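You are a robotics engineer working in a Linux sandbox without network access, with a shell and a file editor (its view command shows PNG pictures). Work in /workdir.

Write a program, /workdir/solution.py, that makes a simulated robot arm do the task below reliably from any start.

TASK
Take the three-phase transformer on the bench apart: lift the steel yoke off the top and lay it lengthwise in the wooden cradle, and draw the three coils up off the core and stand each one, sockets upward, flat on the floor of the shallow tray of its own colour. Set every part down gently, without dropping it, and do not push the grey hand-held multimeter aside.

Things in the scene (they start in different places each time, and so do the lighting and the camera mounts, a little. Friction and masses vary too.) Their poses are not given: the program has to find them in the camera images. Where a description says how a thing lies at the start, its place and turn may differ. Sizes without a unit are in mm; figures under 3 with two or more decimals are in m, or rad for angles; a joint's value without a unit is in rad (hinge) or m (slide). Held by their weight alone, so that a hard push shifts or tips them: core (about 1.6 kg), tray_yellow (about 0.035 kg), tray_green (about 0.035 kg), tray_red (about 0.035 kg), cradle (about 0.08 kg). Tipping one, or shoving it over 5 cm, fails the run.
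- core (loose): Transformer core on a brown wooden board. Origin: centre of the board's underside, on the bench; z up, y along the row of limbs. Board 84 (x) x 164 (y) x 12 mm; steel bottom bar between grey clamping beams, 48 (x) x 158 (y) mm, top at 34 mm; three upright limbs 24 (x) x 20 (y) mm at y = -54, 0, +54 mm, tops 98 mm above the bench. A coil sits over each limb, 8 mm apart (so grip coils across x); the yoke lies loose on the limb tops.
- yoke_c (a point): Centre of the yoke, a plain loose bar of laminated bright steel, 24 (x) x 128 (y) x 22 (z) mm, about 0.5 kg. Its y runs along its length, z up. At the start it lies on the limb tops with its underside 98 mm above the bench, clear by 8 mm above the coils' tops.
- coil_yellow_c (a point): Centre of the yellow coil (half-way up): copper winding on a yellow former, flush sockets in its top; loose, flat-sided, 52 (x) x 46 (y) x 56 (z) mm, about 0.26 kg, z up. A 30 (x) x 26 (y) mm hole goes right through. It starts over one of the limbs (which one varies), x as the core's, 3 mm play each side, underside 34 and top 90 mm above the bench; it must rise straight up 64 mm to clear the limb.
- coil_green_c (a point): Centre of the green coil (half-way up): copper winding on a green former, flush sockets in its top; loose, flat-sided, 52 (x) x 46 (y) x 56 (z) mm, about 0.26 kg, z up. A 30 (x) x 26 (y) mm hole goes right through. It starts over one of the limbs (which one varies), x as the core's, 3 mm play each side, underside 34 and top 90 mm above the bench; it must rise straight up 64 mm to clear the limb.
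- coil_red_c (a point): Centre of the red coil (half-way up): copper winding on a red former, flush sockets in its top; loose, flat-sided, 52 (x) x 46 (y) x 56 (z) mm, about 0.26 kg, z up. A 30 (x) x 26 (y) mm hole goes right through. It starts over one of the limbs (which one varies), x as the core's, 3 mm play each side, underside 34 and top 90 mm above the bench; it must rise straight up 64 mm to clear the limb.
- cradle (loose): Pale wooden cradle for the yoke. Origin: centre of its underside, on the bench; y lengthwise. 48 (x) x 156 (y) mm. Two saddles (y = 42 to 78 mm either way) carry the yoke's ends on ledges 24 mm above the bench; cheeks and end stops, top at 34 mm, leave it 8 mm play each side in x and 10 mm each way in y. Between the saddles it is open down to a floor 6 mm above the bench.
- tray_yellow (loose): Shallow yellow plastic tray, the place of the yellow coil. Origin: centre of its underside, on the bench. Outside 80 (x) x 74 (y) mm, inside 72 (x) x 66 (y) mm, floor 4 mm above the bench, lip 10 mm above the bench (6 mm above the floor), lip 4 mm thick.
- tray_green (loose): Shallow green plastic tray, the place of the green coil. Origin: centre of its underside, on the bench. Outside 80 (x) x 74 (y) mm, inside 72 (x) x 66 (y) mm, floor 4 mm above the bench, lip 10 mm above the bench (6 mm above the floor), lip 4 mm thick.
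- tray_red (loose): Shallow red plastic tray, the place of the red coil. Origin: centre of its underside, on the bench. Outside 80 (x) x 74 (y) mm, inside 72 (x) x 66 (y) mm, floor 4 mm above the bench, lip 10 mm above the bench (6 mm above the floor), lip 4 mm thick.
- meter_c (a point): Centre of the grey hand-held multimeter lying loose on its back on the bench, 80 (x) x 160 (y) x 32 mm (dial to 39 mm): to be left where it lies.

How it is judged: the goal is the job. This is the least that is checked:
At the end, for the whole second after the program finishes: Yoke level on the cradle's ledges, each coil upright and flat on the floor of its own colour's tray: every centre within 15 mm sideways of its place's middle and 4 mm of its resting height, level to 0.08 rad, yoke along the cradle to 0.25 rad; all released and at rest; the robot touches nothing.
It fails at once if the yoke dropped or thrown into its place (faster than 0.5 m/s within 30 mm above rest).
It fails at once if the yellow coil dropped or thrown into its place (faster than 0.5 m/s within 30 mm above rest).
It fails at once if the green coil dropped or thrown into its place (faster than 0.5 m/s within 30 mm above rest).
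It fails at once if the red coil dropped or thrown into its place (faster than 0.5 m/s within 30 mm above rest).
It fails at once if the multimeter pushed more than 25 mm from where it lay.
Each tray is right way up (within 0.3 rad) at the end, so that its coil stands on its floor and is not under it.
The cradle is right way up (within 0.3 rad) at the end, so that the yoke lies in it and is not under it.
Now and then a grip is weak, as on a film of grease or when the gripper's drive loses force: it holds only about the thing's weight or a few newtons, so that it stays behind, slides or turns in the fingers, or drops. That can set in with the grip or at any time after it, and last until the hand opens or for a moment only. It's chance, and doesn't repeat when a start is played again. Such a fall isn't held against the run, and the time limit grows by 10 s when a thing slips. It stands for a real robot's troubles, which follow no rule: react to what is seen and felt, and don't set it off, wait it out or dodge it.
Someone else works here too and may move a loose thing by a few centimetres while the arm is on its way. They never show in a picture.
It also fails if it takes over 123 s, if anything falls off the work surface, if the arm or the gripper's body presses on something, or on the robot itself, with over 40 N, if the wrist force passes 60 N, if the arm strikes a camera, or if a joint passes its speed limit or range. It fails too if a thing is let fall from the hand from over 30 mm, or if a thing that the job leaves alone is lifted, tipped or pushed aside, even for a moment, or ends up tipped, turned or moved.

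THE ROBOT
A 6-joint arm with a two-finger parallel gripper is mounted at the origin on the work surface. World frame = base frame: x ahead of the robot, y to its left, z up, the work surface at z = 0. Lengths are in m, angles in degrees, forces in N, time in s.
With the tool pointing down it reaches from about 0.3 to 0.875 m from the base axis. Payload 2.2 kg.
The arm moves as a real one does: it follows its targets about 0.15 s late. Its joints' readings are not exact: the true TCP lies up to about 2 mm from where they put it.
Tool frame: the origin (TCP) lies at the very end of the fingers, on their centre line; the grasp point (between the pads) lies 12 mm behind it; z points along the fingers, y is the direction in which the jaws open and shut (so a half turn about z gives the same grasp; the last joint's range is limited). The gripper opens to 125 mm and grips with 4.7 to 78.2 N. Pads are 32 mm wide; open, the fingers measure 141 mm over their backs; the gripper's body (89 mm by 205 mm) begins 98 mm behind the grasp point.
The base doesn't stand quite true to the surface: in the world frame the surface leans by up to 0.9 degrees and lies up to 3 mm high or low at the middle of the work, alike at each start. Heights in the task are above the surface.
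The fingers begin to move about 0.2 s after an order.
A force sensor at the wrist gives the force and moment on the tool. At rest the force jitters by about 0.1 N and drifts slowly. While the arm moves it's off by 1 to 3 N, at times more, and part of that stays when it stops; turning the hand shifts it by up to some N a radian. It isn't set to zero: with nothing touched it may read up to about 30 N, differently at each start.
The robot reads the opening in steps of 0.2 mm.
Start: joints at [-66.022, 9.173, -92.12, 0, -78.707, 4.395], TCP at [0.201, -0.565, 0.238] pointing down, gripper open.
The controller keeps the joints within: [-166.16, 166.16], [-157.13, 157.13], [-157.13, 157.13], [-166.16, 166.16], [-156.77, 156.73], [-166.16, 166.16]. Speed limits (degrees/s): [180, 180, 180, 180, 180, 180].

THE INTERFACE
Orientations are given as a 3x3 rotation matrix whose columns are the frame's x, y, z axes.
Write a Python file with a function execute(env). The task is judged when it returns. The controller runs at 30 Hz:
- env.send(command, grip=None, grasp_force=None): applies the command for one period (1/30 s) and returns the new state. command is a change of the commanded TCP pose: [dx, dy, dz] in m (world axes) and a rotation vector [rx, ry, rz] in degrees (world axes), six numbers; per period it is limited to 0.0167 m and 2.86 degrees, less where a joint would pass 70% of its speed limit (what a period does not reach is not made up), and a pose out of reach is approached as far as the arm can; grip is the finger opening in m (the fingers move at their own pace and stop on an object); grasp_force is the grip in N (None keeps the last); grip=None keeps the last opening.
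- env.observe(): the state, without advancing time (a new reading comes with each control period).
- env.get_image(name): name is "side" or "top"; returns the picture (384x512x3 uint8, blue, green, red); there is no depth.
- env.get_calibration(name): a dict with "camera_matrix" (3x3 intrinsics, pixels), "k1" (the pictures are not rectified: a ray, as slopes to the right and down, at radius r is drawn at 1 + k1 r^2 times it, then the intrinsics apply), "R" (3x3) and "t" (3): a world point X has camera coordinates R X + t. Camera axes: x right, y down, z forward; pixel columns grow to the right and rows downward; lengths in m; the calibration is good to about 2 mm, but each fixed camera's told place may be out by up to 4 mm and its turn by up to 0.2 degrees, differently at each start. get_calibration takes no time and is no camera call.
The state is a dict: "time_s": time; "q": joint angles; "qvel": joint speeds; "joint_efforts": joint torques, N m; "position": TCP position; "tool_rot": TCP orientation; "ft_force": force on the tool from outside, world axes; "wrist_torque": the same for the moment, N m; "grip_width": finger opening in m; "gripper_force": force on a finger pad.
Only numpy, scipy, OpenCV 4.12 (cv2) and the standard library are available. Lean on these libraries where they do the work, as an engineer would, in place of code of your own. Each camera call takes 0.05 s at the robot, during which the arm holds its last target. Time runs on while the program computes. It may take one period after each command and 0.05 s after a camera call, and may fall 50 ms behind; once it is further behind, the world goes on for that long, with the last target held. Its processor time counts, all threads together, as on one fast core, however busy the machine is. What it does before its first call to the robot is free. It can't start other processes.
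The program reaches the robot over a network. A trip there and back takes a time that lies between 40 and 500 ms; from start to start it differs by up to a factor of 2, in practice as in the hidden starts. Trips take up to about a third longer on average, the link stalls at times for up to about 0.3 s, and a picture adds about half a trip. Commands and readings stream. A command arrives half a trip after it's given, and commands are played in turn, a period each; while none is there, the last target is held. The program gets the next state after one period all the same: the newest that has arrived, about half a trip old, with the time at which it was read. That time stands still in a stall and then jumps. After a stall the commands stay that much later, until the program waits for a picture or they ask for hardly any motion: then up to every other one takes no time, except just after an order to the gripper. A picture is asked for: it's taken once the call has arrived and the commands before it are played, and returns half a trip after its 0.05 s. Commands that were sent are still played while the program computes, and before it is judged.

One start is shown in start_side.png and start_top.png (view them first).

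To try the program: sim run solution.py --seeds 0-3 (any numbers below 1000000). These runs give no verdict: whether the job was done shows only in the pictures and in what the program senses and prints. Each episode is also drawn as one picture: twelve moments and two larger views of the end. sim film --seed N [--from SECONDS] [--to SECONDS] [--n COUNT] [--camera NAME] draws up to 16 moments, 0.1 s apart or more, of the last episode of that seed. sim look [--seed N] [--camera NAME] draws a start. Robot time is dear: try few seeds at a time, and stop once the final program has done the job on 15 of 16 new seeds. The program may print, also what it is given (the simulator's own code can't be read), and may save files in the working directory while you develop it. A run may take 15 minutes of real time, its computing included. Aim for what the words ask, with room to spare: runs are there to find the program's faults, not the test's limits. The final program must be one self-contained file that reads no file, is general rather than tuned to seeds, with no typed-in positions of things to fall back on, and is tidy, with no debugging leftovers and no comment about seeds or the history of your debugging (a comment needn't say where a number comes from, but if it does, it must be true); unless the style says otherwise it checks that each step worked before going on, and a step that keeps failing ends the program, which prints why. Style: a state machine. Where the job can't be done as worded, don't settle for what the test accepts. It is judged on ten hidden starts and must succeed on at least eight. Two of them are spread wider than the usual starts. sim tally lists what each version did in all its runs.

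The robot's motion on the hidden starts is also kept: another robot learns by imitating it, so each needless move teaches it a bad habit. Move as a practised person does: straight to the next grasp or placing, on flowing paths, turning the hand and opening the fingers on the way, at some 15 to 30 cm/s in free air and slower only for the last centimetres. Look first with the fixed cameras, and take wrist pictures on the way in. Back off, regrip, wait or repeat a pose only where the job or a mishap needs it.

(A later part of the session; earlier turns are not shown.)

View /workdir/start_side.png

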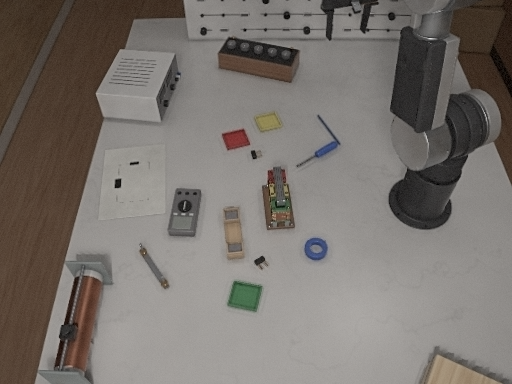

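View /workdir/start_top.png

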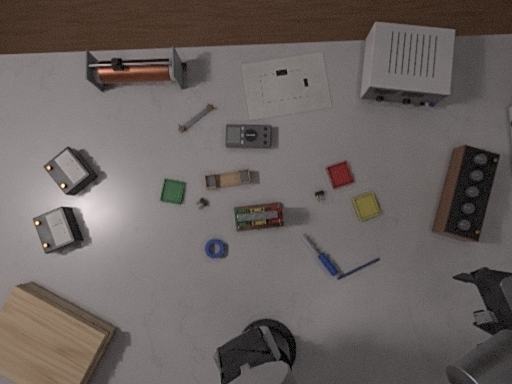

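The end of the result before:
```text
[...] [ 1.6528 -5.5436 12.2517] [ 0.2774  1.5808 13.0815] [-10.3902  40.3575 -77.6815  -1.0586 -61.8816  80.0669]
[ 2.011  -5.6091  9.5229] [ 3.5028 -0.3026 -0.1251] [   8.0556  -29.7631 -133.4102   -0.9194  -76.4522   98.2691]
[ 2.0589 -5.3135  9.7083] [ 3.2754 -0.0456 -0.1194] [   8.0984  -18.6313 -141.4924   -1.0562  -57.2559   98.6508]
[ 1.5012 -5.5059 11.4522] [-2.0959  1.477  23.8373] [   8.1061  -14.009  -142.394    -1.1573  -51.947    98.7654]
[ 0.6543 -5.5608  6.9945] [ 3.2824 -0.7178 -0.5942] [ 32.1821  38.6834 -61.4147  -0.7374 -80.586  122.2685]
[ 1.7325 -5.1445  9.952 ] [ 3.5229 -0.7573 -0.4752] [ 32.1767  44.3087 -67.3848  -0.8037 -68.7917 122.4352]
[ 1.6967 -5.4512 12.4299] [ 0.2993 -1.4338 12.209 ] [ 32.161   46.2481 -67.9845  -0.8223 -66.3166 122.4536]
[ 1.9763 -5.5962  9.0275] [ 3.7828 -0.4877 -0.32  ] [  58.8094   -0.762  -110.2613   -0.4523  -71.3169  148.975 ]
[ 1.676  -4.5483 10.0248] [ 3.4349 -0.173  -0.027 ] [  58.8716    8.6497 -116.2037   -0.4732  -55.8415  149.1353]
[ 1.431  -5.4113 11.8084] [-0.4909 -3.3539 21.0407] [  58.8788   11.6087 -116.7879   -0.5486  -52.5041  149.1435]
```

```bash
cd /workdir; cat > /tmp/z.py <<'E'
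import pickle,numpy as np,cv2
T={3:((258,174),(232,212),(369,226),(290,135)),1:((285,197),(257,178),(132,240),(304,338)),2:((278,207),(272,190),(379,220),(288,122)),4:((247,198),(248,220),(158,250),(314,316)),6:((239,219),(275,225),(131,250),(314,350))}
rows=[]
for s,(a,b,c,e) in T.items():
    d=pickle.load(open(f'data/s{s}.pkl','rb'));r=[]
    for n,(x,y) in zip(('top','side','top','side'),(a,b,c,e)):
        im=np.mean(d[n],0).clip(0,255);im=cv2.getRectSubPix(im.astype('f4'),(72,72) if 1 else 0,(x,y))
        r.append(cv2.resize((im*1.4).clip(0,255).astype('u1'),None,fx=6,fy=6,interpolation=cv2.INTER_CUBIC))
    rows.append(np.hstack(r))
cv2.imwrite('/tmp/p.png',np.vstack(rows[:4]))
E
python3 /tmp/z.py
```

View /tmp/p.png

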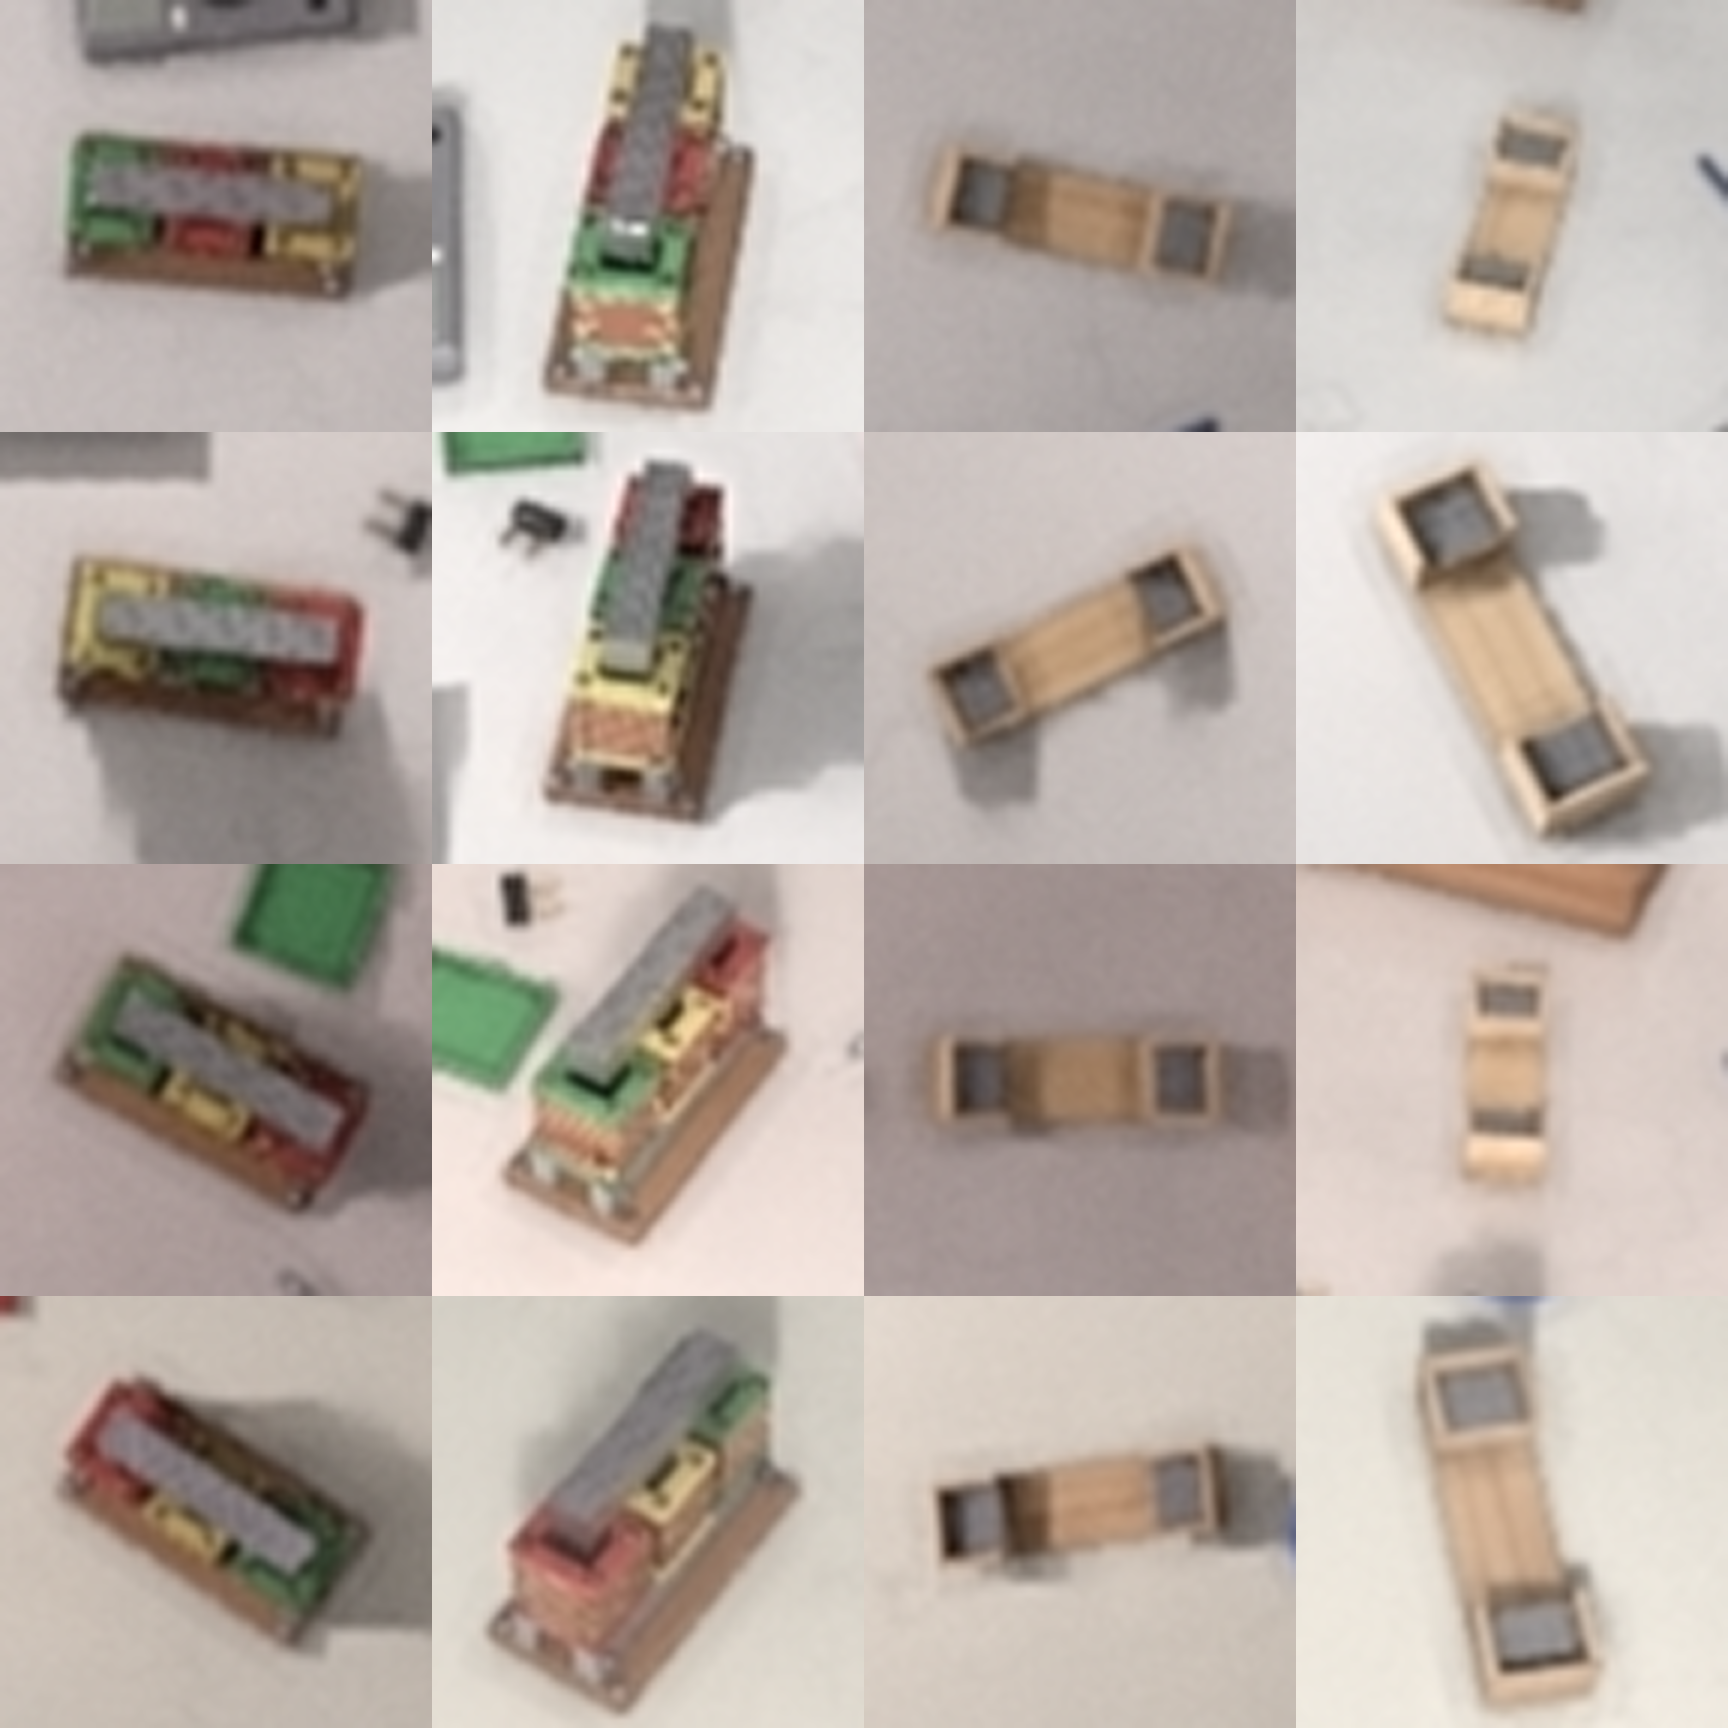

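```bash
cd /workdir; cat > /tmp/c.py <<'E'
import pickle,numpy as np,cv2
np.set_printoptions(precision=2,suppress=True,linewidth=200)
pts={3:dict(red=(200,179),green=(344,161),yellow=(160,207),wood=(369,226),board=(258,185),box=(447,200),plank=(50,330)),
1:dict(red=(337,247),green=(341,171),yellow=(200,172),wood=(132,240),board=(283,208)),
0:dict(red=(163,179),green=(156,244),yellow=(344,205),wood=(298,192)),
2:dict(red=(186,205),green=(294,177),yellow=(177,168),wood=(379,220)),
4:dict(red=(203,154),green=(333,197),yellow=(340,238),wood=(158,250)),
7:dict(red=(367,259),green=(202,168),yellow=(166,229),wood=(345,162)),
5:dict(red=(220,196),green=(127,236),yellow=(322,160),wood=(360,192)),
6:dict(red=(322,241),green=(189,163),yellow=(309,188),wood=(131,250))}
out=[]
for s,P in pts.items():
    d=pickle.load(open(f'data/s{s}.pkl','rb'))
    row=[]
    for n in('top','side'):
        im=d[n][0]
        bg=cv2.resize(cv2.medianBlur(cv2.resize(im,(64,48),interpolation=cv2.INTER_AREA),15),(512,384)).astype('f4')
        N=im/cv2.GaussianBlur(bg,(0,0),8)
        c1=N[...,2]-N[...,1];c2=(N[...,2]+N[...,1])/2-N[...,0]
        row.append((np.dstack([c1*0,c1,c2])*300+128).clip(0,255).astype('u1'))
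        if n=='top':
          for k,(x,y) in P.items():
            v=N[y-1:y+2,x-1:x+2].mean((0,1));a=v[2]-v[1];b=((v[2]+v[1])/2-v[0])*1.155
            print(s,k,v,round(np.degrees(np.arctan2(b,a))),round(np.hypot(a,b)/v.mean(),2))
    out.append(np.hstack(row))
cv2.imwrite('/tmp/p.png',np.vstack(out[2:5]))
E
python3 /tmp/c.py | sort -k2,2
```

View /tmp/p.png

```text
1 board [0.27 0.31 0.38] 50 0.34
3 board [0.44 0.51 0.61] 53 0.34
3 box [0.56 0.66 0.81] 54 0.37
0 green [0.54 0.76 0.46] 165 0.53
1 green [0.46 0.71 0.41] 160 0.62
2 green [0.52 0.78 0.43] 164 0.63
3 green [0.5  0.76 0.43] 161 0.61
4 green [0.48 0.69 0.4 ] 165 0.57
5 green [0.56 0.83 0.48] 163 0.58
6 green [0.53 0.73 0.48] 161 0.46
7 green [0.54 0.79 0.46] 164 0.58
3 plank [1.05 1.05 1.04] -138 0.01
0 red [0.45 0.43 0.96] 28 1.0
1 red [0.39 0.39 0.96] 30 1.14
2 red [0.42 0.42 0.88] 29 0.92
3 red [0.37 0.37 0.86] 30 1.07
4 red [0.39 0.37 0.9 ] 28 1.07
5 red [0.4  0.4  0.97] 30 1.11
6 red [0.52 0.52 0.95] 30 0.74
7 red [0.41 0.4  0.92] 29 1.02
0 wood [0.68 0.8  0.97] 54 0.35
1 wood [0.65 0.83 0.98] 63 0.39
2 wood [0.68 0.87 1.  ] 66 0.38
3 wood [0.68 0.85 1.01] 62 0.39
4 wood [0.6  0.72 0.88] 56 0.38
5 wood [0.72 0.88 1.  ] 64 0.33
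6 wood [0.74 0.88 1.01] 60 0.31
7 wood [0.65 0.82 0.98] 62 0.41
0 yellow [0.59 0.99 1.06] 83 0.57
1 yellow [0.58 1.   1.04] 85 0.59
2 yellow [0.6  1.01 1.08] 82 0.59
3 yellow [0.55 0.88 1.01] 74 0.59
4 yellow [0.55 0.92 1.03] 77 0.61
5 yellow [0.57 0.99 1.1 ] 78 0.62
6 yellow [0.6  0.95 1.04] 79 0.54
7 yellow [0.59 0.96 1.03] 81 0.55
```

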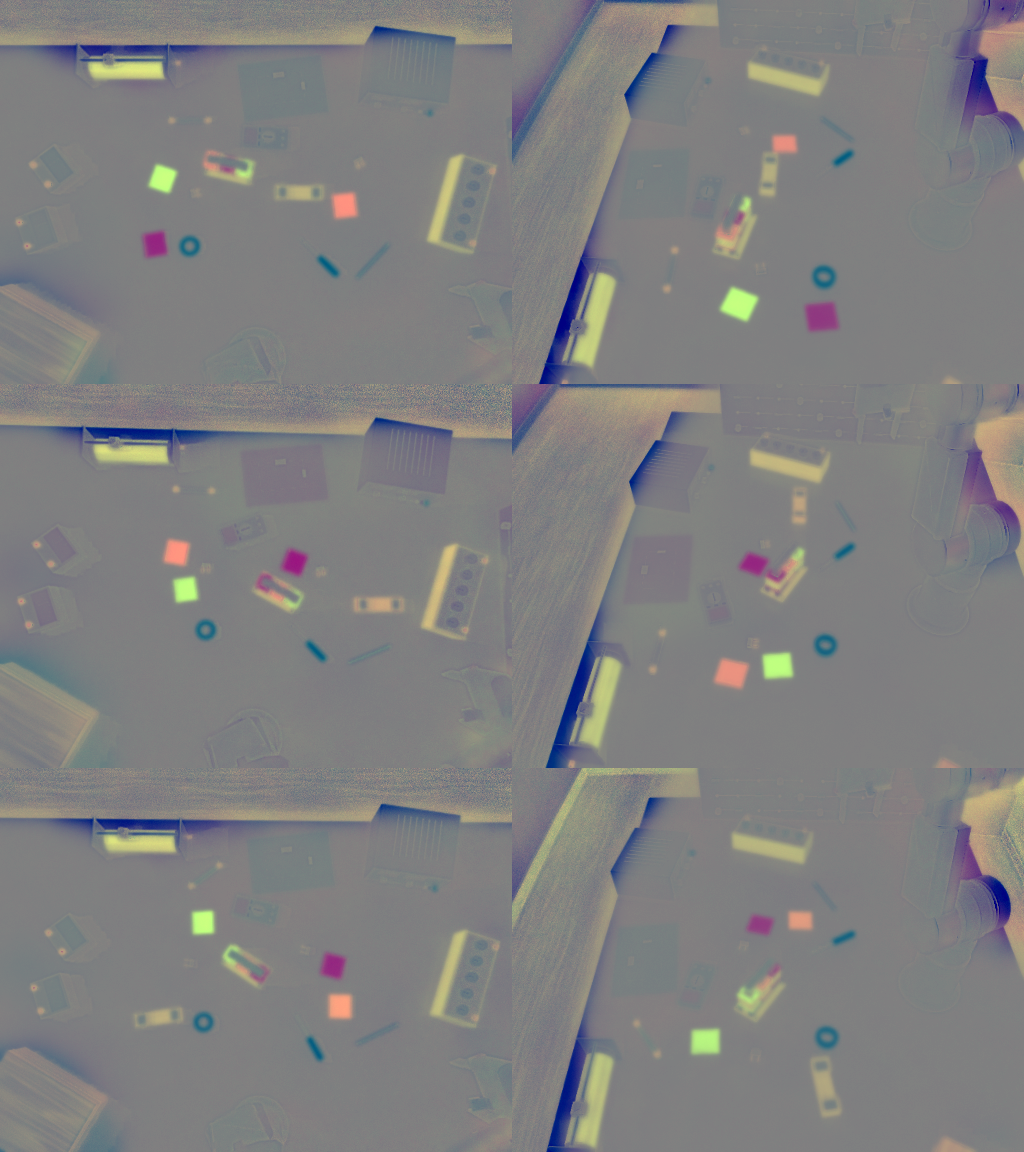

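```bash
cd /workdir; mkdir -p src; cat > src/a_model.py <<'E'
"""Take a three-phase transformer apart: yoke into the cradle, each coil into its tray.

Things are found by drawing box models of them into the two camera pictures and fitting
the poses. A state machine then moves one part at a time: look, grasp, lift, carry, look,
set down by touch, release, and check in the next picture that the part is in its place.

All poses are in the bench frame (z = 0 on the bench), in metres and radians.
"""
import itertools

import cv2
import numpy as np
from scipy.optimize import least_squares
from scipy.spatial.transform import Rotation

cv2.setNumThreads(1)

MM = 1e-3
DT = 1 / 30
EX, EY, EZ = np.eye(3)
COLOURS = ("yellow", "green", "red")

# The bench in the robot's base frame, measured by touching it at five points.
BENCH_ORIGIN = np.array([0.0, 0.0, 2.6 * MM])
BENCH_AXES = Rotation.from_rotvec([0.0065, 0.0027, 0.0]).as_matrix()

LIMB_Y = (-54 * MM, 0.0, 54 * MM)
LIMB_TOP = 98 * MM
COIL_SEAT = 34 * MM
TRAY_FLOOR = 4 * MM
CRADLE_LEDGE = 24 * MM


class Failure(Exception):
    """The job cannot go on; the message says why."""


def turn(rotvec):
    return cv2.Rodrigues(np.asarray(rotvec, float))[0]


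def turn_between(a, b):
    """Rotation vector that takes orientation a to orientation b."""
    return Rotation.from_matrix(b @ a.T).as_rotvec()


def unit(v):
    return v / max(np.linalg.norm(v), 1e-9)


def angle(a, b):
    return np.arccos(np.clip(unit(a) @ unit(b), -1, 1))


# ---------------------------------------------------------------- models of the things

# Colours (blue, green, red) relative to the bench.
PAINT = {
    "red": (0.41, 0.40, 0.93), "green": (0.52, 0.76, 0.44), "yellow": (0.58, 0.97, 1.05),
    "wood": (0.68, 0.84, 0.99), "board": (0.42, 0.50, 0.63), "copper": (0.50, 0.66, 0.98),
    "steel": (0.72, 0.71, 0.71), "beam": (0.68, 0.68, 0.66), "felt": (0.58, 0.56, 0.55),
    "dark": (0.22, 0.22, 0.22),
}
CORNERS = np.array(list(itertools.product((-1, 1), repeat=3)))


class Shape:
    """Coloured rectangles that make up boxes and the marks on them; sizes given in mm."""

    def __init__(self):
        self.faces = []
        self.boxes = []

    def box(self, paint, centre, size):
        self.boxes.append((np.array(centre) * MM, np.array(size) * MM / 2))
        for axis, sign in itertools.product(range(3), (-1, 1)):
            self.mark(paint, axis, sign, (0, 0), np.delete(size, axis))
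        return self

    def mark(self, paint, axis, sign, centre, size):
        """Add a rectangle on one side of the latest box."""
        middle, half = self.boxes[-1]
        flat = np.add(centre, np.multiply([(-1, -1), (1, -1), (1, 1), (-1, 1)], size) / 2) * MM
        quad = middle + np.insert(flat, axis, sign * half[axis], axis=1)
        self.faces.append((quad, sign * np.eye(3)[axis], (paint, axis), len(self.boxes) - 1))
        return self

    def finish(self):
        quads, normals, kinds, owners = zip(*self.faces)
        self.quads, self.normals, self.owners = np.array(quads), np.array(normals), np.array(owners)
        self.kinds = sorted(set(kinds))
        self.labels = np.array([self.kinds.index(k) for k in kinds])
        self.centres, self.halves = (np.array(a) for a in zip(*self.boxes))
        low, high = self.quads.min((0, 1)), self.quads.max((0, 1))
        self.half = (high - low) / 2
        self.hull = (high + low) / 2 + CORNERS * self.half
        return self


def core_shape():
    shape = Shape().box("board", (0, 0, 6), (84, 164, 12)).box("beam", (0, 0, 23), (48, 158, 22))
    for y in LIMB_Y:
        shape.box("steel", (0, y / MM, 62), (24, 20, 56)).box("steel", (0, y / MM, 94), (24, 20, 8))
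    return shape.finish()


def coil_shape(colour):
    shape = Shape().box(colour, (0, 0, 0), (52, 46, 56))
    for sign in (-1, 1):
        shape.mark("copper", 0, sign, (0, 0), (46, 46)).mark("copper", 1, sign, (0, 0), (52, 46))
        shape.mark("dark", 2, sign, (0, 0), (30, 26))
    for x, y in itertools.product((-20.5, 20.5), (-14, 14)):
        shape.mark("dark", 2, 1, (x, y), (5, 5))
    return shape.finish()


def tray_shape(colour):
    shape = Shape().box(colour, (0, 0, 2), (80, 74, 4))
    for sign in (-1, 1):
        shape.box(colour, (38 * sign, 0, 7), (4, 74, 6)).box(colour, (0, 35 * sign, 7), (72, 4, 6))
    return shape.finish()


def cradle_shape():
    shape = Shape().box("wood", (0, 0, 3), (48, 156, 6))
    for end in (-1, 1):
        shape.box("wood", (0, 60 * end, 15), (48, 36, 18)).mark("felt", 2, 1, (0, -2 * end), (40, 32))
        shape.box("wood", (0, 76 * end, 29), (48, 4, 10))
        for side in (-1, 1):
            shape.box("wood", (22 * side, 58 * end, 29), (4, 32, 10))
    return shape.finish()


SHAPES = {"core": core_shape(), "cradle": cradle_shape(),
          "yoke": Shape().box("steel", (0, 0, 0), (24, 128, 22)).finish()}
SHAPES.update({f"{c} coil": coil_shape(c) for c in COLOURS})
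SHAPES.update({f"{c} tray": tray_shape(c) for c in COLOURS})


class Thing:
    """A named shape at a pose. Poses are never changed in place."""

    def __init__(self, name, p, R):
        self.name, self.shape, self.p, self.R = name, SHAPES[name], np.asarray(p, float), R

    def point(self, local):
        return self.p + np.asarray(local) @ self.R.T

    def local(self, point):
        return (point - self.p) @ self.R

    def hull(self):
        return self.point(self.shape.hull)

    def moved(self, shift, rotvec=(0, 0, 0), pivot=None):
        pivot = self.p if pivot is None else pivot
        R = turn(rotvec)
        return Thing(self.name, pivot + R @ (self.p - pivot) + shift, R @ self.R)


def moved(group, twist):
    """Move things as one body; the turn is about the origin of the first."""
    return [thing.moved(twist[:3], twist[3:], group[0].p) for thing in group]


def on_core(name, core, y=0.0):
    """A part where it sits in the assembled transformer."""
    seat = LIMB_TOP if name == "yoke" else COIL_SEAT
    return Thing(name, core.point([0, y, seat + SHAPES[name].half[2]]), core.R)


def arm_joints(q):
    """Shoulder, elbow and wrist positions for joint angles in degrees."""
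    q = np.radians(q)
    base = turn(EZ * q[0])
    shoulder = base @ [-0.0145, -0.046, 0.347]
    elbow = shoulder + base @ turn(EY * q[1]) @ EZ * 0.404
    wrist = elbow + base @ turn(EY * (q[1] - q[2])) @ EZ * 0.544
    return shoulder, elbow, wrist

E
cat > src/b_vision.py <<'E'

# ---------------------------------------------------------------- cameras and pose fitting

# Blue, green, red -> brightness and two colour differences, which shadows leave at zero.
TO_FEATURES = np.array([[0.114, 0.587, 0.299], [0.0, -1.0, 1.0], [-1.155, 0.577, 0.577]], np.float32)
NOISE = np.array([0.14, 0.035, 0.035], np.float32)
BLUR = (0.45, 1.3)      # pixels, in brightness and in colour
FINE = 4                # models are drawn this many times finer than the picture
SLIDE = np.array([[2 * MM, 0, 0, 0, 0, 0], [0, 2 * MM, 0, 0, 0, 0], [0, 0, 0, 0, 0, 0.045]])
FREE = np.diag([2 * MM] * 3 + [0.07] * 3)


class Camera:
    def __init__(self, calibration):
        self.K = np.array(calibration["camera_matrix"], float)
        self.k1 = calibration["k1"]
        R, t = np.array(calibration["R"]), np.array(calibration["t"])
        self.R = R @ BENCH_AXES
        self.eye = (-R.T @ t - BENCH_ORIGIN) @ BENCH_AXES
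        self.bench = None

    def project(self, points, shift=0.0, rotvec=None):
        R = self.R if rotvec is None else turn(rotvec) @ self.R
        c = (points - self.eye - shift) @ R.T
        xy = c[..., :2] / np.maximum(c[..., 2:], 0.05)
        r2 = np.minimum((xy * xy).sum(-1, keepdims=True), 1.0)
        return xy * (1 + self.k1 * r2) * self.K[0, 0] + self.K[:2, 2]

    def at_height(self, pixel, z):
        xy = cv2.undistortPoints(np.reshape(pixel, (1, 1, 2)).astype(float), self.K,
                                 np.array([self.k1, 0, 0, 0])).ravel()
        ray = self.R.T @ [*xy, 1]
        return self.eye + ray * (z - self.eye[2]) / ray[2]

    def pixels_per_metre(self, point):
        return self.K[0, 0] / max((self.R @ (point - self.eye))[2], 0.05)

    def arm_mask(self, size, q, tcp, tool, opening):
        """1 where the robot does not hide the scene."""
        mask = np.ones(size, np.uint8)
        ring = np.array([(np.cos(a), np.sin(a)) for a in np.arange(12) * np.pi / 6])
        shoulder, elbow, wrist = arm_joints(q)
        side = turn(EZ * np.radians(q[0])) @ EY
        links = [(shoulder * EZ, np.zeros(3), 0.115), (shoulder, elbow, 0.13),
                 (elbow, elbow + 0.17 * side, 0.11), (elbow, wrist, 0.075),
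                 (wrist + 0.075 * side, wrist - 0.04 * side, 0.07),
                 (wrist, tcp - 0.2 * tool[:, 2], 0.055)]
        outlines = [np.vstack([self.project(p) + ring * r * self.pixels_per_metre(p) for p in (a, b)])
                    for a, b, r in links]
        blocks = [((0, 0, -0.155), (0.05, 0.108, 0.05)), ((0, 0, -0.095), (0.045, 0.025, 0.025))]
        blocks += [((0, s * (opening / 2 + 0.007), -0.055), (0.02, 0.012, 0.058)) for s in (-1, 1)]
        outlines += [self.project(tcp + (c + CORNERS * half) @ tool.T) for c, half in blocks]
        for outline in outlines:
            cv2.fillConvexPoly(mask, cv2.convexHull(np.rint(outline).astype(np.int32)), 0)
        return mask.astype(np.float32)


class View:
    """One picture, as features relative to the bare bench, and a mask of what is in sight."""

    def __init__(self, camera, image, visible):
        self.camera, self.visible = camera, visible
        if camera.bench is None:
            small = cv2.medianBlur(cv2.resize(image, (64, 48), interpolation=cv2.INTER_AREA), 19)
            small = cv2.GaussianBlur(small.astype(np.float32), (0, 0), 1.5)
            camera.bench = cv2.resize(small, image.shape[1::-1]) + 1
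        relative = image / camera.bench
        middle = np.s_[100:300:5, 120:400:5]
        gain = np.median(relative[middle][visible[middle] > 0], axis=0)
        self.features = cv2.transform(relative, TO_FEATURES / gain)

    def window(self, points, margin):
        pixels = self.camera.project(points).reshape(-1, 2)
        size = np.array(self.visible.shape[::-1])
        low = np.clip(np.floor(pixels.min(0) - margin), 0, size - 8).astype(int)
        high = np.clip(np.ceil(pixels.max(0) + margin), low + 8, size).astype(int)
        return low, high

    def crop(self, window):
        low, high = window
        cut = np.s_[low[1]:high[1], low[0]:high[0]]
        return self.features[cut], self.visible[cut]

    def touching(self, things, window):
        spans = [self.window(thing.hull(), 1) for thing in things]
        return [thing for thing, (low, high) in zip(things, spans)
                if (low < window[1]).all() and (high > window[0]).all()]


def draw(camera, things, window, fine=FINE):
    """Label picture of things: 0 for the bench, then one label per paint and facing."""
    low, high = window
    picture = np.zeros((high - low)[::-1] * fine, np.uint8)
    faces, first = [], 1
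    for thing in things:
        shape = thing.shape
        quads = thing.point(shape.quads)
        facing = ((camera.eye - quads[:, 0]) * (shape.normals @ thing.R.T)).sum(1) > 0
        centres = thing.point(shape.centres)
        height = centres[:, 2] + 0.15 * (shape.halves @ np.abs(thing.R[2]))
        order = height - 0.02 * np.linalg.norm(centres - camera.eye, axis=1)
        pixels = ((camera.project(quads[facing]) - low + 0.5) * fine - 0.5) * 16
        faces += zip(order[shape.owners[facing]], np.rint(pixels).astype(np.int32),
                     (shape.labels[facing] + first).tolist())
        first += len(shape.kinds)
    for _, quad, label in sorted(faces, key=lambda face: face[0]):
        cv2.fillConvexPoly(picture, quad, label, shift=4)
    return picture


def palette(things):
    """Expected features of each label of draw()."""
    colours = [(1, 1, 1)] + [np.multiply(PAINT[paint], 0.85 + 0.15 * abs(thing.R[2, axis]))
                             for thing in things for paint, axis in thing.shape.kinds]
    return (np.array(colours) @ TO_FEATURES.T).astype(np.float32)


def shade(labels, colours, fine=FINE):
    """The features that the camera would give for a label picture."""
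    table = np.zeros((256, 1, 3), np.float32)
    table[:len(colours), 0] = colours
    sharp = cv2.resize(cv2.LUT(cv2.merge([labels] * 3), table), None, fx=1 / fine, fy=1 / fine,
                       interpolation=cv2.INTER_AREA)
    picture = cv2.GaussianBlur(sharp, (7, 7), BLUR[1])
    picture[..., 0] = cv2.GaussianBlur(sharp[..., 0], (3, 3), BLUR[0])
    return picture


def outline(labels, things, margin, fine=FINE):
    """Mask of where the first things of a label picture show, grown by a margin."""
    last = sum(len(thing.shape.kinds) for thing in things)
    own = cv2.inRange(labels[fine // 2::fine, fine // 2::fine], 1, last)
    disc = cv2.getStructuringElement(cv2.MORPH_ELLIPSE, (2 * margin + 1,) * 2)
    return (cv2.dilate(own, disc) > 0).astype(np.float32)


class Patch:
    """The piece of a view around a group of things, compared with a drawing of them."""

    def __init__(self, view, group, others):
        self.camera = view.camera
        self.window = view.window(np.array([thing.hull() for thing in group]), 7)
        self.seen, self.visible = view.crop(self.window)
        self.others = view.touching(others, self.window)
        self.expected = self.colours = palette(group + self.others)
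        self.robust = np.ones_like(self.seen)
        alone = outline(draw(self.camera, group, self.window), group, 0)
        clear = outline(self.labels(group), group, 0) * self.visible
        self.in_sight = clear.sum() / max(alone.sum(), 1)

    def labels(self, group):
        return draw(self.camera, group + self.others, self.window)

    def picture(self, group):
        return shade(self.labels(group), self.colours)

    def compare(self, group):
        """Fit the colours of the faces; return the drawing and the weight of each pixel."""
        labels = self.labels(group)
        self.mask = outline(labels, group, 3) * self.visible
        (h, w), n = self.mask.shape, len(self.colours)
        cell = np.add.outer(np.arange(h * FINE) // FINE * w, np.arange(w * FINE) // FINE)
        cover = np.bincount((cell * n + labels).ravel(), minlength=h * w * n) / FINE ** 2
        cover = cover.astype(np.float32).reshape(h, w, n)
        covers = cover, cv2.GaussianBlur(cover, (7, 7), BLUR[1])
        self.colours = self.expected.copy()
        used = self.mask > 0
        for channel, stiffness in enumerate((1.0, 4.0, 4.0)):
            A = covers[channel > 0][used]
            Aw = A.T * self.robust[used][:, channel]
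            error = self.seen[used][:, channel] - A @ self.expected[:, channel]
            self.colours[:, channel] += np.linalg.solve(Aw @ A + stiffness * np.eye(n), Aw @ error)
        picture = shade(labels, self.colours)
        self.robust = 1 / (1 + ((self.seen - picture) / NOISE / 1.5) ** 2)
        return picture, np.sqrt(self.robust) * self.mask[..., None] / NOISE

    def explained(self, group):
        """Share of the colour in and around the group that drawing the group accounts for."""
        mask = outline(draw(self.camera, group, self.window), group, 2) * self.visible
        errors = [(((self.seen - shade(draw(self.camera, things, self.window), palette(things)))
                    [..., 1:] ** 2).sum(-1) * mask).sum()
                  for things in (group + self.others, self.others)]
        return 1 - errors[0] / max(errors[1], 1e-6)


def fit(views, group, others, moves=SLIDE, rounds=4, pull=0.05):
    """Gauss-Newton fit of a rigid group along the given moves, pulled back to its start."""
    patches = [Patch(view, group, others) for view in views]
    total = np.zeros(len(moves))
    for _ in range(rounds):
        H, g = pull * np.eye(len(moves)), -pull * total
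        nudged = [moved(group, move) for move in moves]
        for patch in patches:
            picture, weight = patch.compare(group)
            J = np.array([((patch.picture(n) - picture) * weight).ravel() for n in nudged])
            H += J @ J.T
            g += J @ ((patch.seen - picture) * weight).ravel()
        step = np.clip(1.3 * np.linalg.solve(H, g), -2.5, 2.5)
        total += step
        group = moved(group, step @ moves)
        if np.abs(step).max() < 0.2:
            break
    return group


def search(view, groups, others, window):
    """Slide each candidate group over a window of the picture; return the best and its score.

    The score is 1 where the group accounts for all the colour at its place, 0 for none.
    """
    camera = view.camera
    seen, visible = view.crop(window)
    others = view.touching(others, window)
    rest = (seen - shade(draw(camera, others, window, 2), palette(others), 2))[..., 1:]
    rest = rest * visible[..., None]
    layers = np.dstack([rest, visible, (rest ** 2).sum(-1)])
    best = (-np.inf, None)
    for group in groups:
        own = view.window(np.array([thing.hull() for thing in group]), 5)
        labels = draw(camera, group, own, 2)
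        colour = shade(labels, palette(group), 2)[..., 1:]
        energy = (colour ** 2).sum(-1)
        rim = outline(labels, group, 5, 2) - outline(labels, group, 2, 2)
        template = np.dstack([2 * colour, -energy, -0.7 * rim])
        if (own[1] - own[0] > window[1] - window[0]).any():
            continue
        _, score, _, where = cv2.minMaxLoc(cv2.matchTemplate(layers, template, cv2.TM_CCORR))
        if score / energy.sum() > best[0]:
            middle = np.mean([thing.hull() for thing in group], (0, 1))
            pixel = camera.project(middle) + window[0] + where - own[0]
            shift = camera.at_height(pixel, middle[2]) - middle
            best = (score / energy.sum(), moved(group, np.r_[shift, 0, 0, 0]))
    return best


def around(view, group, radius):
    """Window that holds the group when it is up to radius away."""
    margin = radius * view.camera.pixels_per_metre(group[0].p) + 8
    return view.window(np.array([thing.hull() for thing in group]), margin)


def turned(group, degrees):
    return [moved(group, np.r_[0, 0, 0, EZ * np.radians(a)]) for a in degrees]


def transformer(p, yaw, order):
    core = Thing("core", p, turn(EZ * yaw))
    coils = [on_core(f"{colour} coil", core, y) for colour, y in zip(order, LIMB_Y)]
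    return [core, on_core("yoke", core)] + coils


def survey(top, side):
    """Find every thing in the first pair of pictures; return them by name."""
    reach = np.array([(0.15, -0.62, 0), (0.15, 0.62, 0), (0.9, -0.62, 0), (0.9, 0.62, 0)])
    window = top.window(reach, 0)
    middle = top.camera.at_height(top.camera.K[:2, 2], 0)
    found = []

    def take(name, groups, where, least):
        score, group = search(top, groups, found, where)
        if score < least:
            raise Failure(f"the {name} is not in the picture")
        return group

    for colour in ("red", "green", "yellow"):
        name = f"{colour} tray"
        tray = take(name, turned([Thing(name, middle, np.eye(3))], (0, 45)), window, 0.2)
        tray = take(name, turned(tray, range(0, 90, 15)), around(top, tray, 0.015), 0.35)
        found += tray

    # The core is the place where all three coil colours are close together.
    seen = top.crop(window)[0] - shade(draw(top.camera, found, window, 2), palette(found), 2)
    hue = np.degrees(np.arctan2(seen[..., 2], seen[..., 1]))
    strength = np.clip(np.hypot(seen[..., 1], seen[..., 2]) - 0.08, 0, 0.15)
    near = [cv2.GaussianBlur(strength * (np.abs(hue - h) < spread), (0, 0), 10)
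            for h, spread in ((30, 12), (80, 15), (155, 25))]
    spot = top.camera.at_height(window[0] + cv2.minMaxLoc(np.prod(near, 0))[3], LIMB_TOP) * (1, 1, 0)
    guesses = [transformer(spot, yaw, np.roll(COLOURS, k))
               for yaw in np.radians(range(0, 360, 20)) for k in range(3)]
    core = take("transformer", guesses, around(top, guesses[0], 0.07), 0.1)
    found += take("transformer", turned(core, (-10, -5, 0, 5, 10)), around(top, core, 0.015), 0.3)

    guesses = turned([Thing("cradle", middle, np.eye(3))], range(0, 180, 15))
    cradle = take("cradle", guesses, window, 0.1)
    found += take("cradle", turned(cradle, (-8, -4, 0, 4, 8)), around(top, cradle, 0.015), 0.3)

    things = {thing.name: thing for thing in found}
    groups = [[f"{c} tray"] for c in COLOURS] + [["cradle"], ["core", "yoke"] + [f"{c} coil" for c in COLOURS]]
    pairs = []
    for names in groups:
        group = [things[n] for n in names]
        others = [thing for n, thing in things.items() if n not in names]
        by_top = fit([top], group, others)
        by_side = fit([side], by_top, others, rounds=5)
        pairs.append((by_top, by_side))
        things.update(zip(names, by_top))
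    return things, pairs
E
cat > /tmp/t1.py <<'E'
import pickle,time,sys
exec(open('src/a_model.py').read()+open('src/b_vision.py').read())
np.set_printoptions(precision=1,suppress=True,linewidth=200)
def mkview(cam,im,s):
    return View(cam,im,cam.arm_mask(im.shape[:2],s['q'],(s['position']-BENCH_ORIGIN)@BENCH_AXES,BENCH_AXES.T@s['tool_rot'],s['grip_width']))
INV=np.linalg.inv(TO_FEATURES)
def show(f,n=220): return cv2.resize((f@INV.T*200).clip(0,255).astype('u1'),(n,n),interpolation=cv2.INTER_CUBIC)
if __name__=='__main__':
  rows=[]
  for s in range(8):
    d=pickle.load(open(f'data/s{s}.pkl','rb'))
    t=time.process_time()
    V=[mkview(Camera(d['cal'][n]),d[n][0],d['st']) for n in('top','side')]
    th,pairs=survey(*V)
    print('seed',s,time.process_time()-t)
    for a,b in pairs:
        P=Patch(V[0],a,[x for x in th.values() if x.name not in [y.name for y in a]])
        print('  ',a[0].name,a[0].p*1e3,round(np.degrees(turn_between(np.eye(3),a[0].R)[2]),1),(b[0].p-a[0].p)*1e3,np.degrees(turn_between(a[0].R,b[0].R))[2].round(1),round(P.explained(a),2))
    r=[]
    for k in (4,3):
      for v,g in zip(V,pairs[k]):
        P=Patch(v,g,[]);P.compare(g);pic,_=P.compare(g);r+=[show(P.seen),show(pic)]
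    rows.append(np.hstack(r))
  cv2.imwrite('/tmp/p.png',np.vstack(rows))
E
OMP_NUM_THREADS=1 python3 /tmp/t1.py
```

View /tmp/p.png

```text
seed 0 0.603515279
   yellow tray [ 501.4 -300.9   -0. ] 6.2 [-6.4  4.5  0. ] -0.8 0.98
   green tray [375.3 336.8  -0. ] 10.4 [-7.1  1.1  0. ] -0.1 0.91
   red tray [596.2 314.6  -0. ] 74.4 [-6.8  2.8  0. ] -1.3 0.95
   cradle [ 545.4 -146.5   -0. ] -0.6 [-6.8  4.   0. ] 0.1 0.9
   core [632.2  86.5   0. ] 167.2 [-4.5  2.1  0. ] 1.9 0.8
seed 1 0.5609686300000001
   yellow tray [620.6 205.9  -0. ] 66.6 [ 2.1 -4.7  0. ] 4.2 0.96
   green tray [ 614.7 -289.7   -0. ] 8.9 [ 1.6 -5.7  0. ] -0.8 0.94
   red tray [ 352.1 -260.4   -0. ] 16.6 [ 1.5 -5.9  0. ] -0.3 0.98
   cradle [392.5 432.5  -0. ] 25.9 [ 3.1 -5.6  0. ] -0.0 0.96
   core [527.7 -83.7   0. ] 171.4 [ 1.8 -3.8  0. ] 0.1 0.73
seed 2 0.52658546
   yellow tray [627.6 274.7  -0. ] -7.7 [2.6 5.9 0. ] -1.1 0.98
   green tray [ 601.4 -135.2   -0. ] 72.1 [3.5 7.6 0. ] -1.3 0.95
   red tray [499.9 239.5  -0. ] 10.4 [2.6 6.2 0. ] -1.2 0.9
   cradle [ 458.6 -424.8   -0. ] 1.7 [4.5 8.4 0. ] -1.0 0.96
   core [497.4 -76.7   0. ] -27.3 [3.8 6.  0. ] -0.1 0.77
seed 3 0.5000428699999997
   yellow tray [469.1 359.5  -0. ] 20.3 [-0.9  2.2  0. ] 0.1 0.95
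   green tray [ 640.2 -277.3   -0. ] 65.3 [-0.8  0.9  0. ] 0.8 0.96
   red tray [568.6 222.9  -0. ] 9.5 [-1.   2.1  0. ] -0.8 0.94
   cradle [ 418.1 -360.7   -0. ] 170.2 [-1.4 -0.7  0. ] -0.2 0.96
   core [587.7  21.6   0. ] 177.8 [-0.7  1.7  0. ] -0.6 0.85
seed 4 0.54142103
   yellow tray [ 397.  -270.7   -0. ] -0.1 [5.  5.8 0. ] -0.8 0.97
   green tray [ 535.  -248.3   -0. ] 76.2 [5.7 7.6 0. ] 0.3 0.88
   red tray [683.2 206.2  -0. ] 4.2 [1.8 6.8 0. ] 0.7 0.96
   cradle [351.9 344.7  -0. ] 9.1 [1.9 3.5 0. ] 0.2 0.84
   core [530.6  48.5   0. ] 147.1 [4.  5.6 0. ] 1.3 0.72
seed 5 0.55263609
   yellow tray [ 643.5 -231.8   -0. ] 9.3 [2.7 2.8 0. ] 0.0 0.99
   green tray [394.2 436.6  -0. ] 19.3 [0.2 0.6 0. ] 0.3 0.98
   red tray [525.  123.4  -0. ] 0.7 [1.7 2.1 0. ] -0.4 0.99
   cradle [ 535.1 -352.8   -0. ] 16.0 [3.3 2.4 0. ] 0.0 0.94
   core [591.  -51.1   0. ] -9.0 [1.7 1.4 0. ] 0.4 0.72
Traceback (most recent call last):
  File "/tmp/t1.py", line 14, in <module>
    th,pairs=survey(*V)
             ~~~~~~^^^^
  File "<string>", line 448, in survey
  File "<string>", line 442, in take
Failure: the green tray is not in the picture
```

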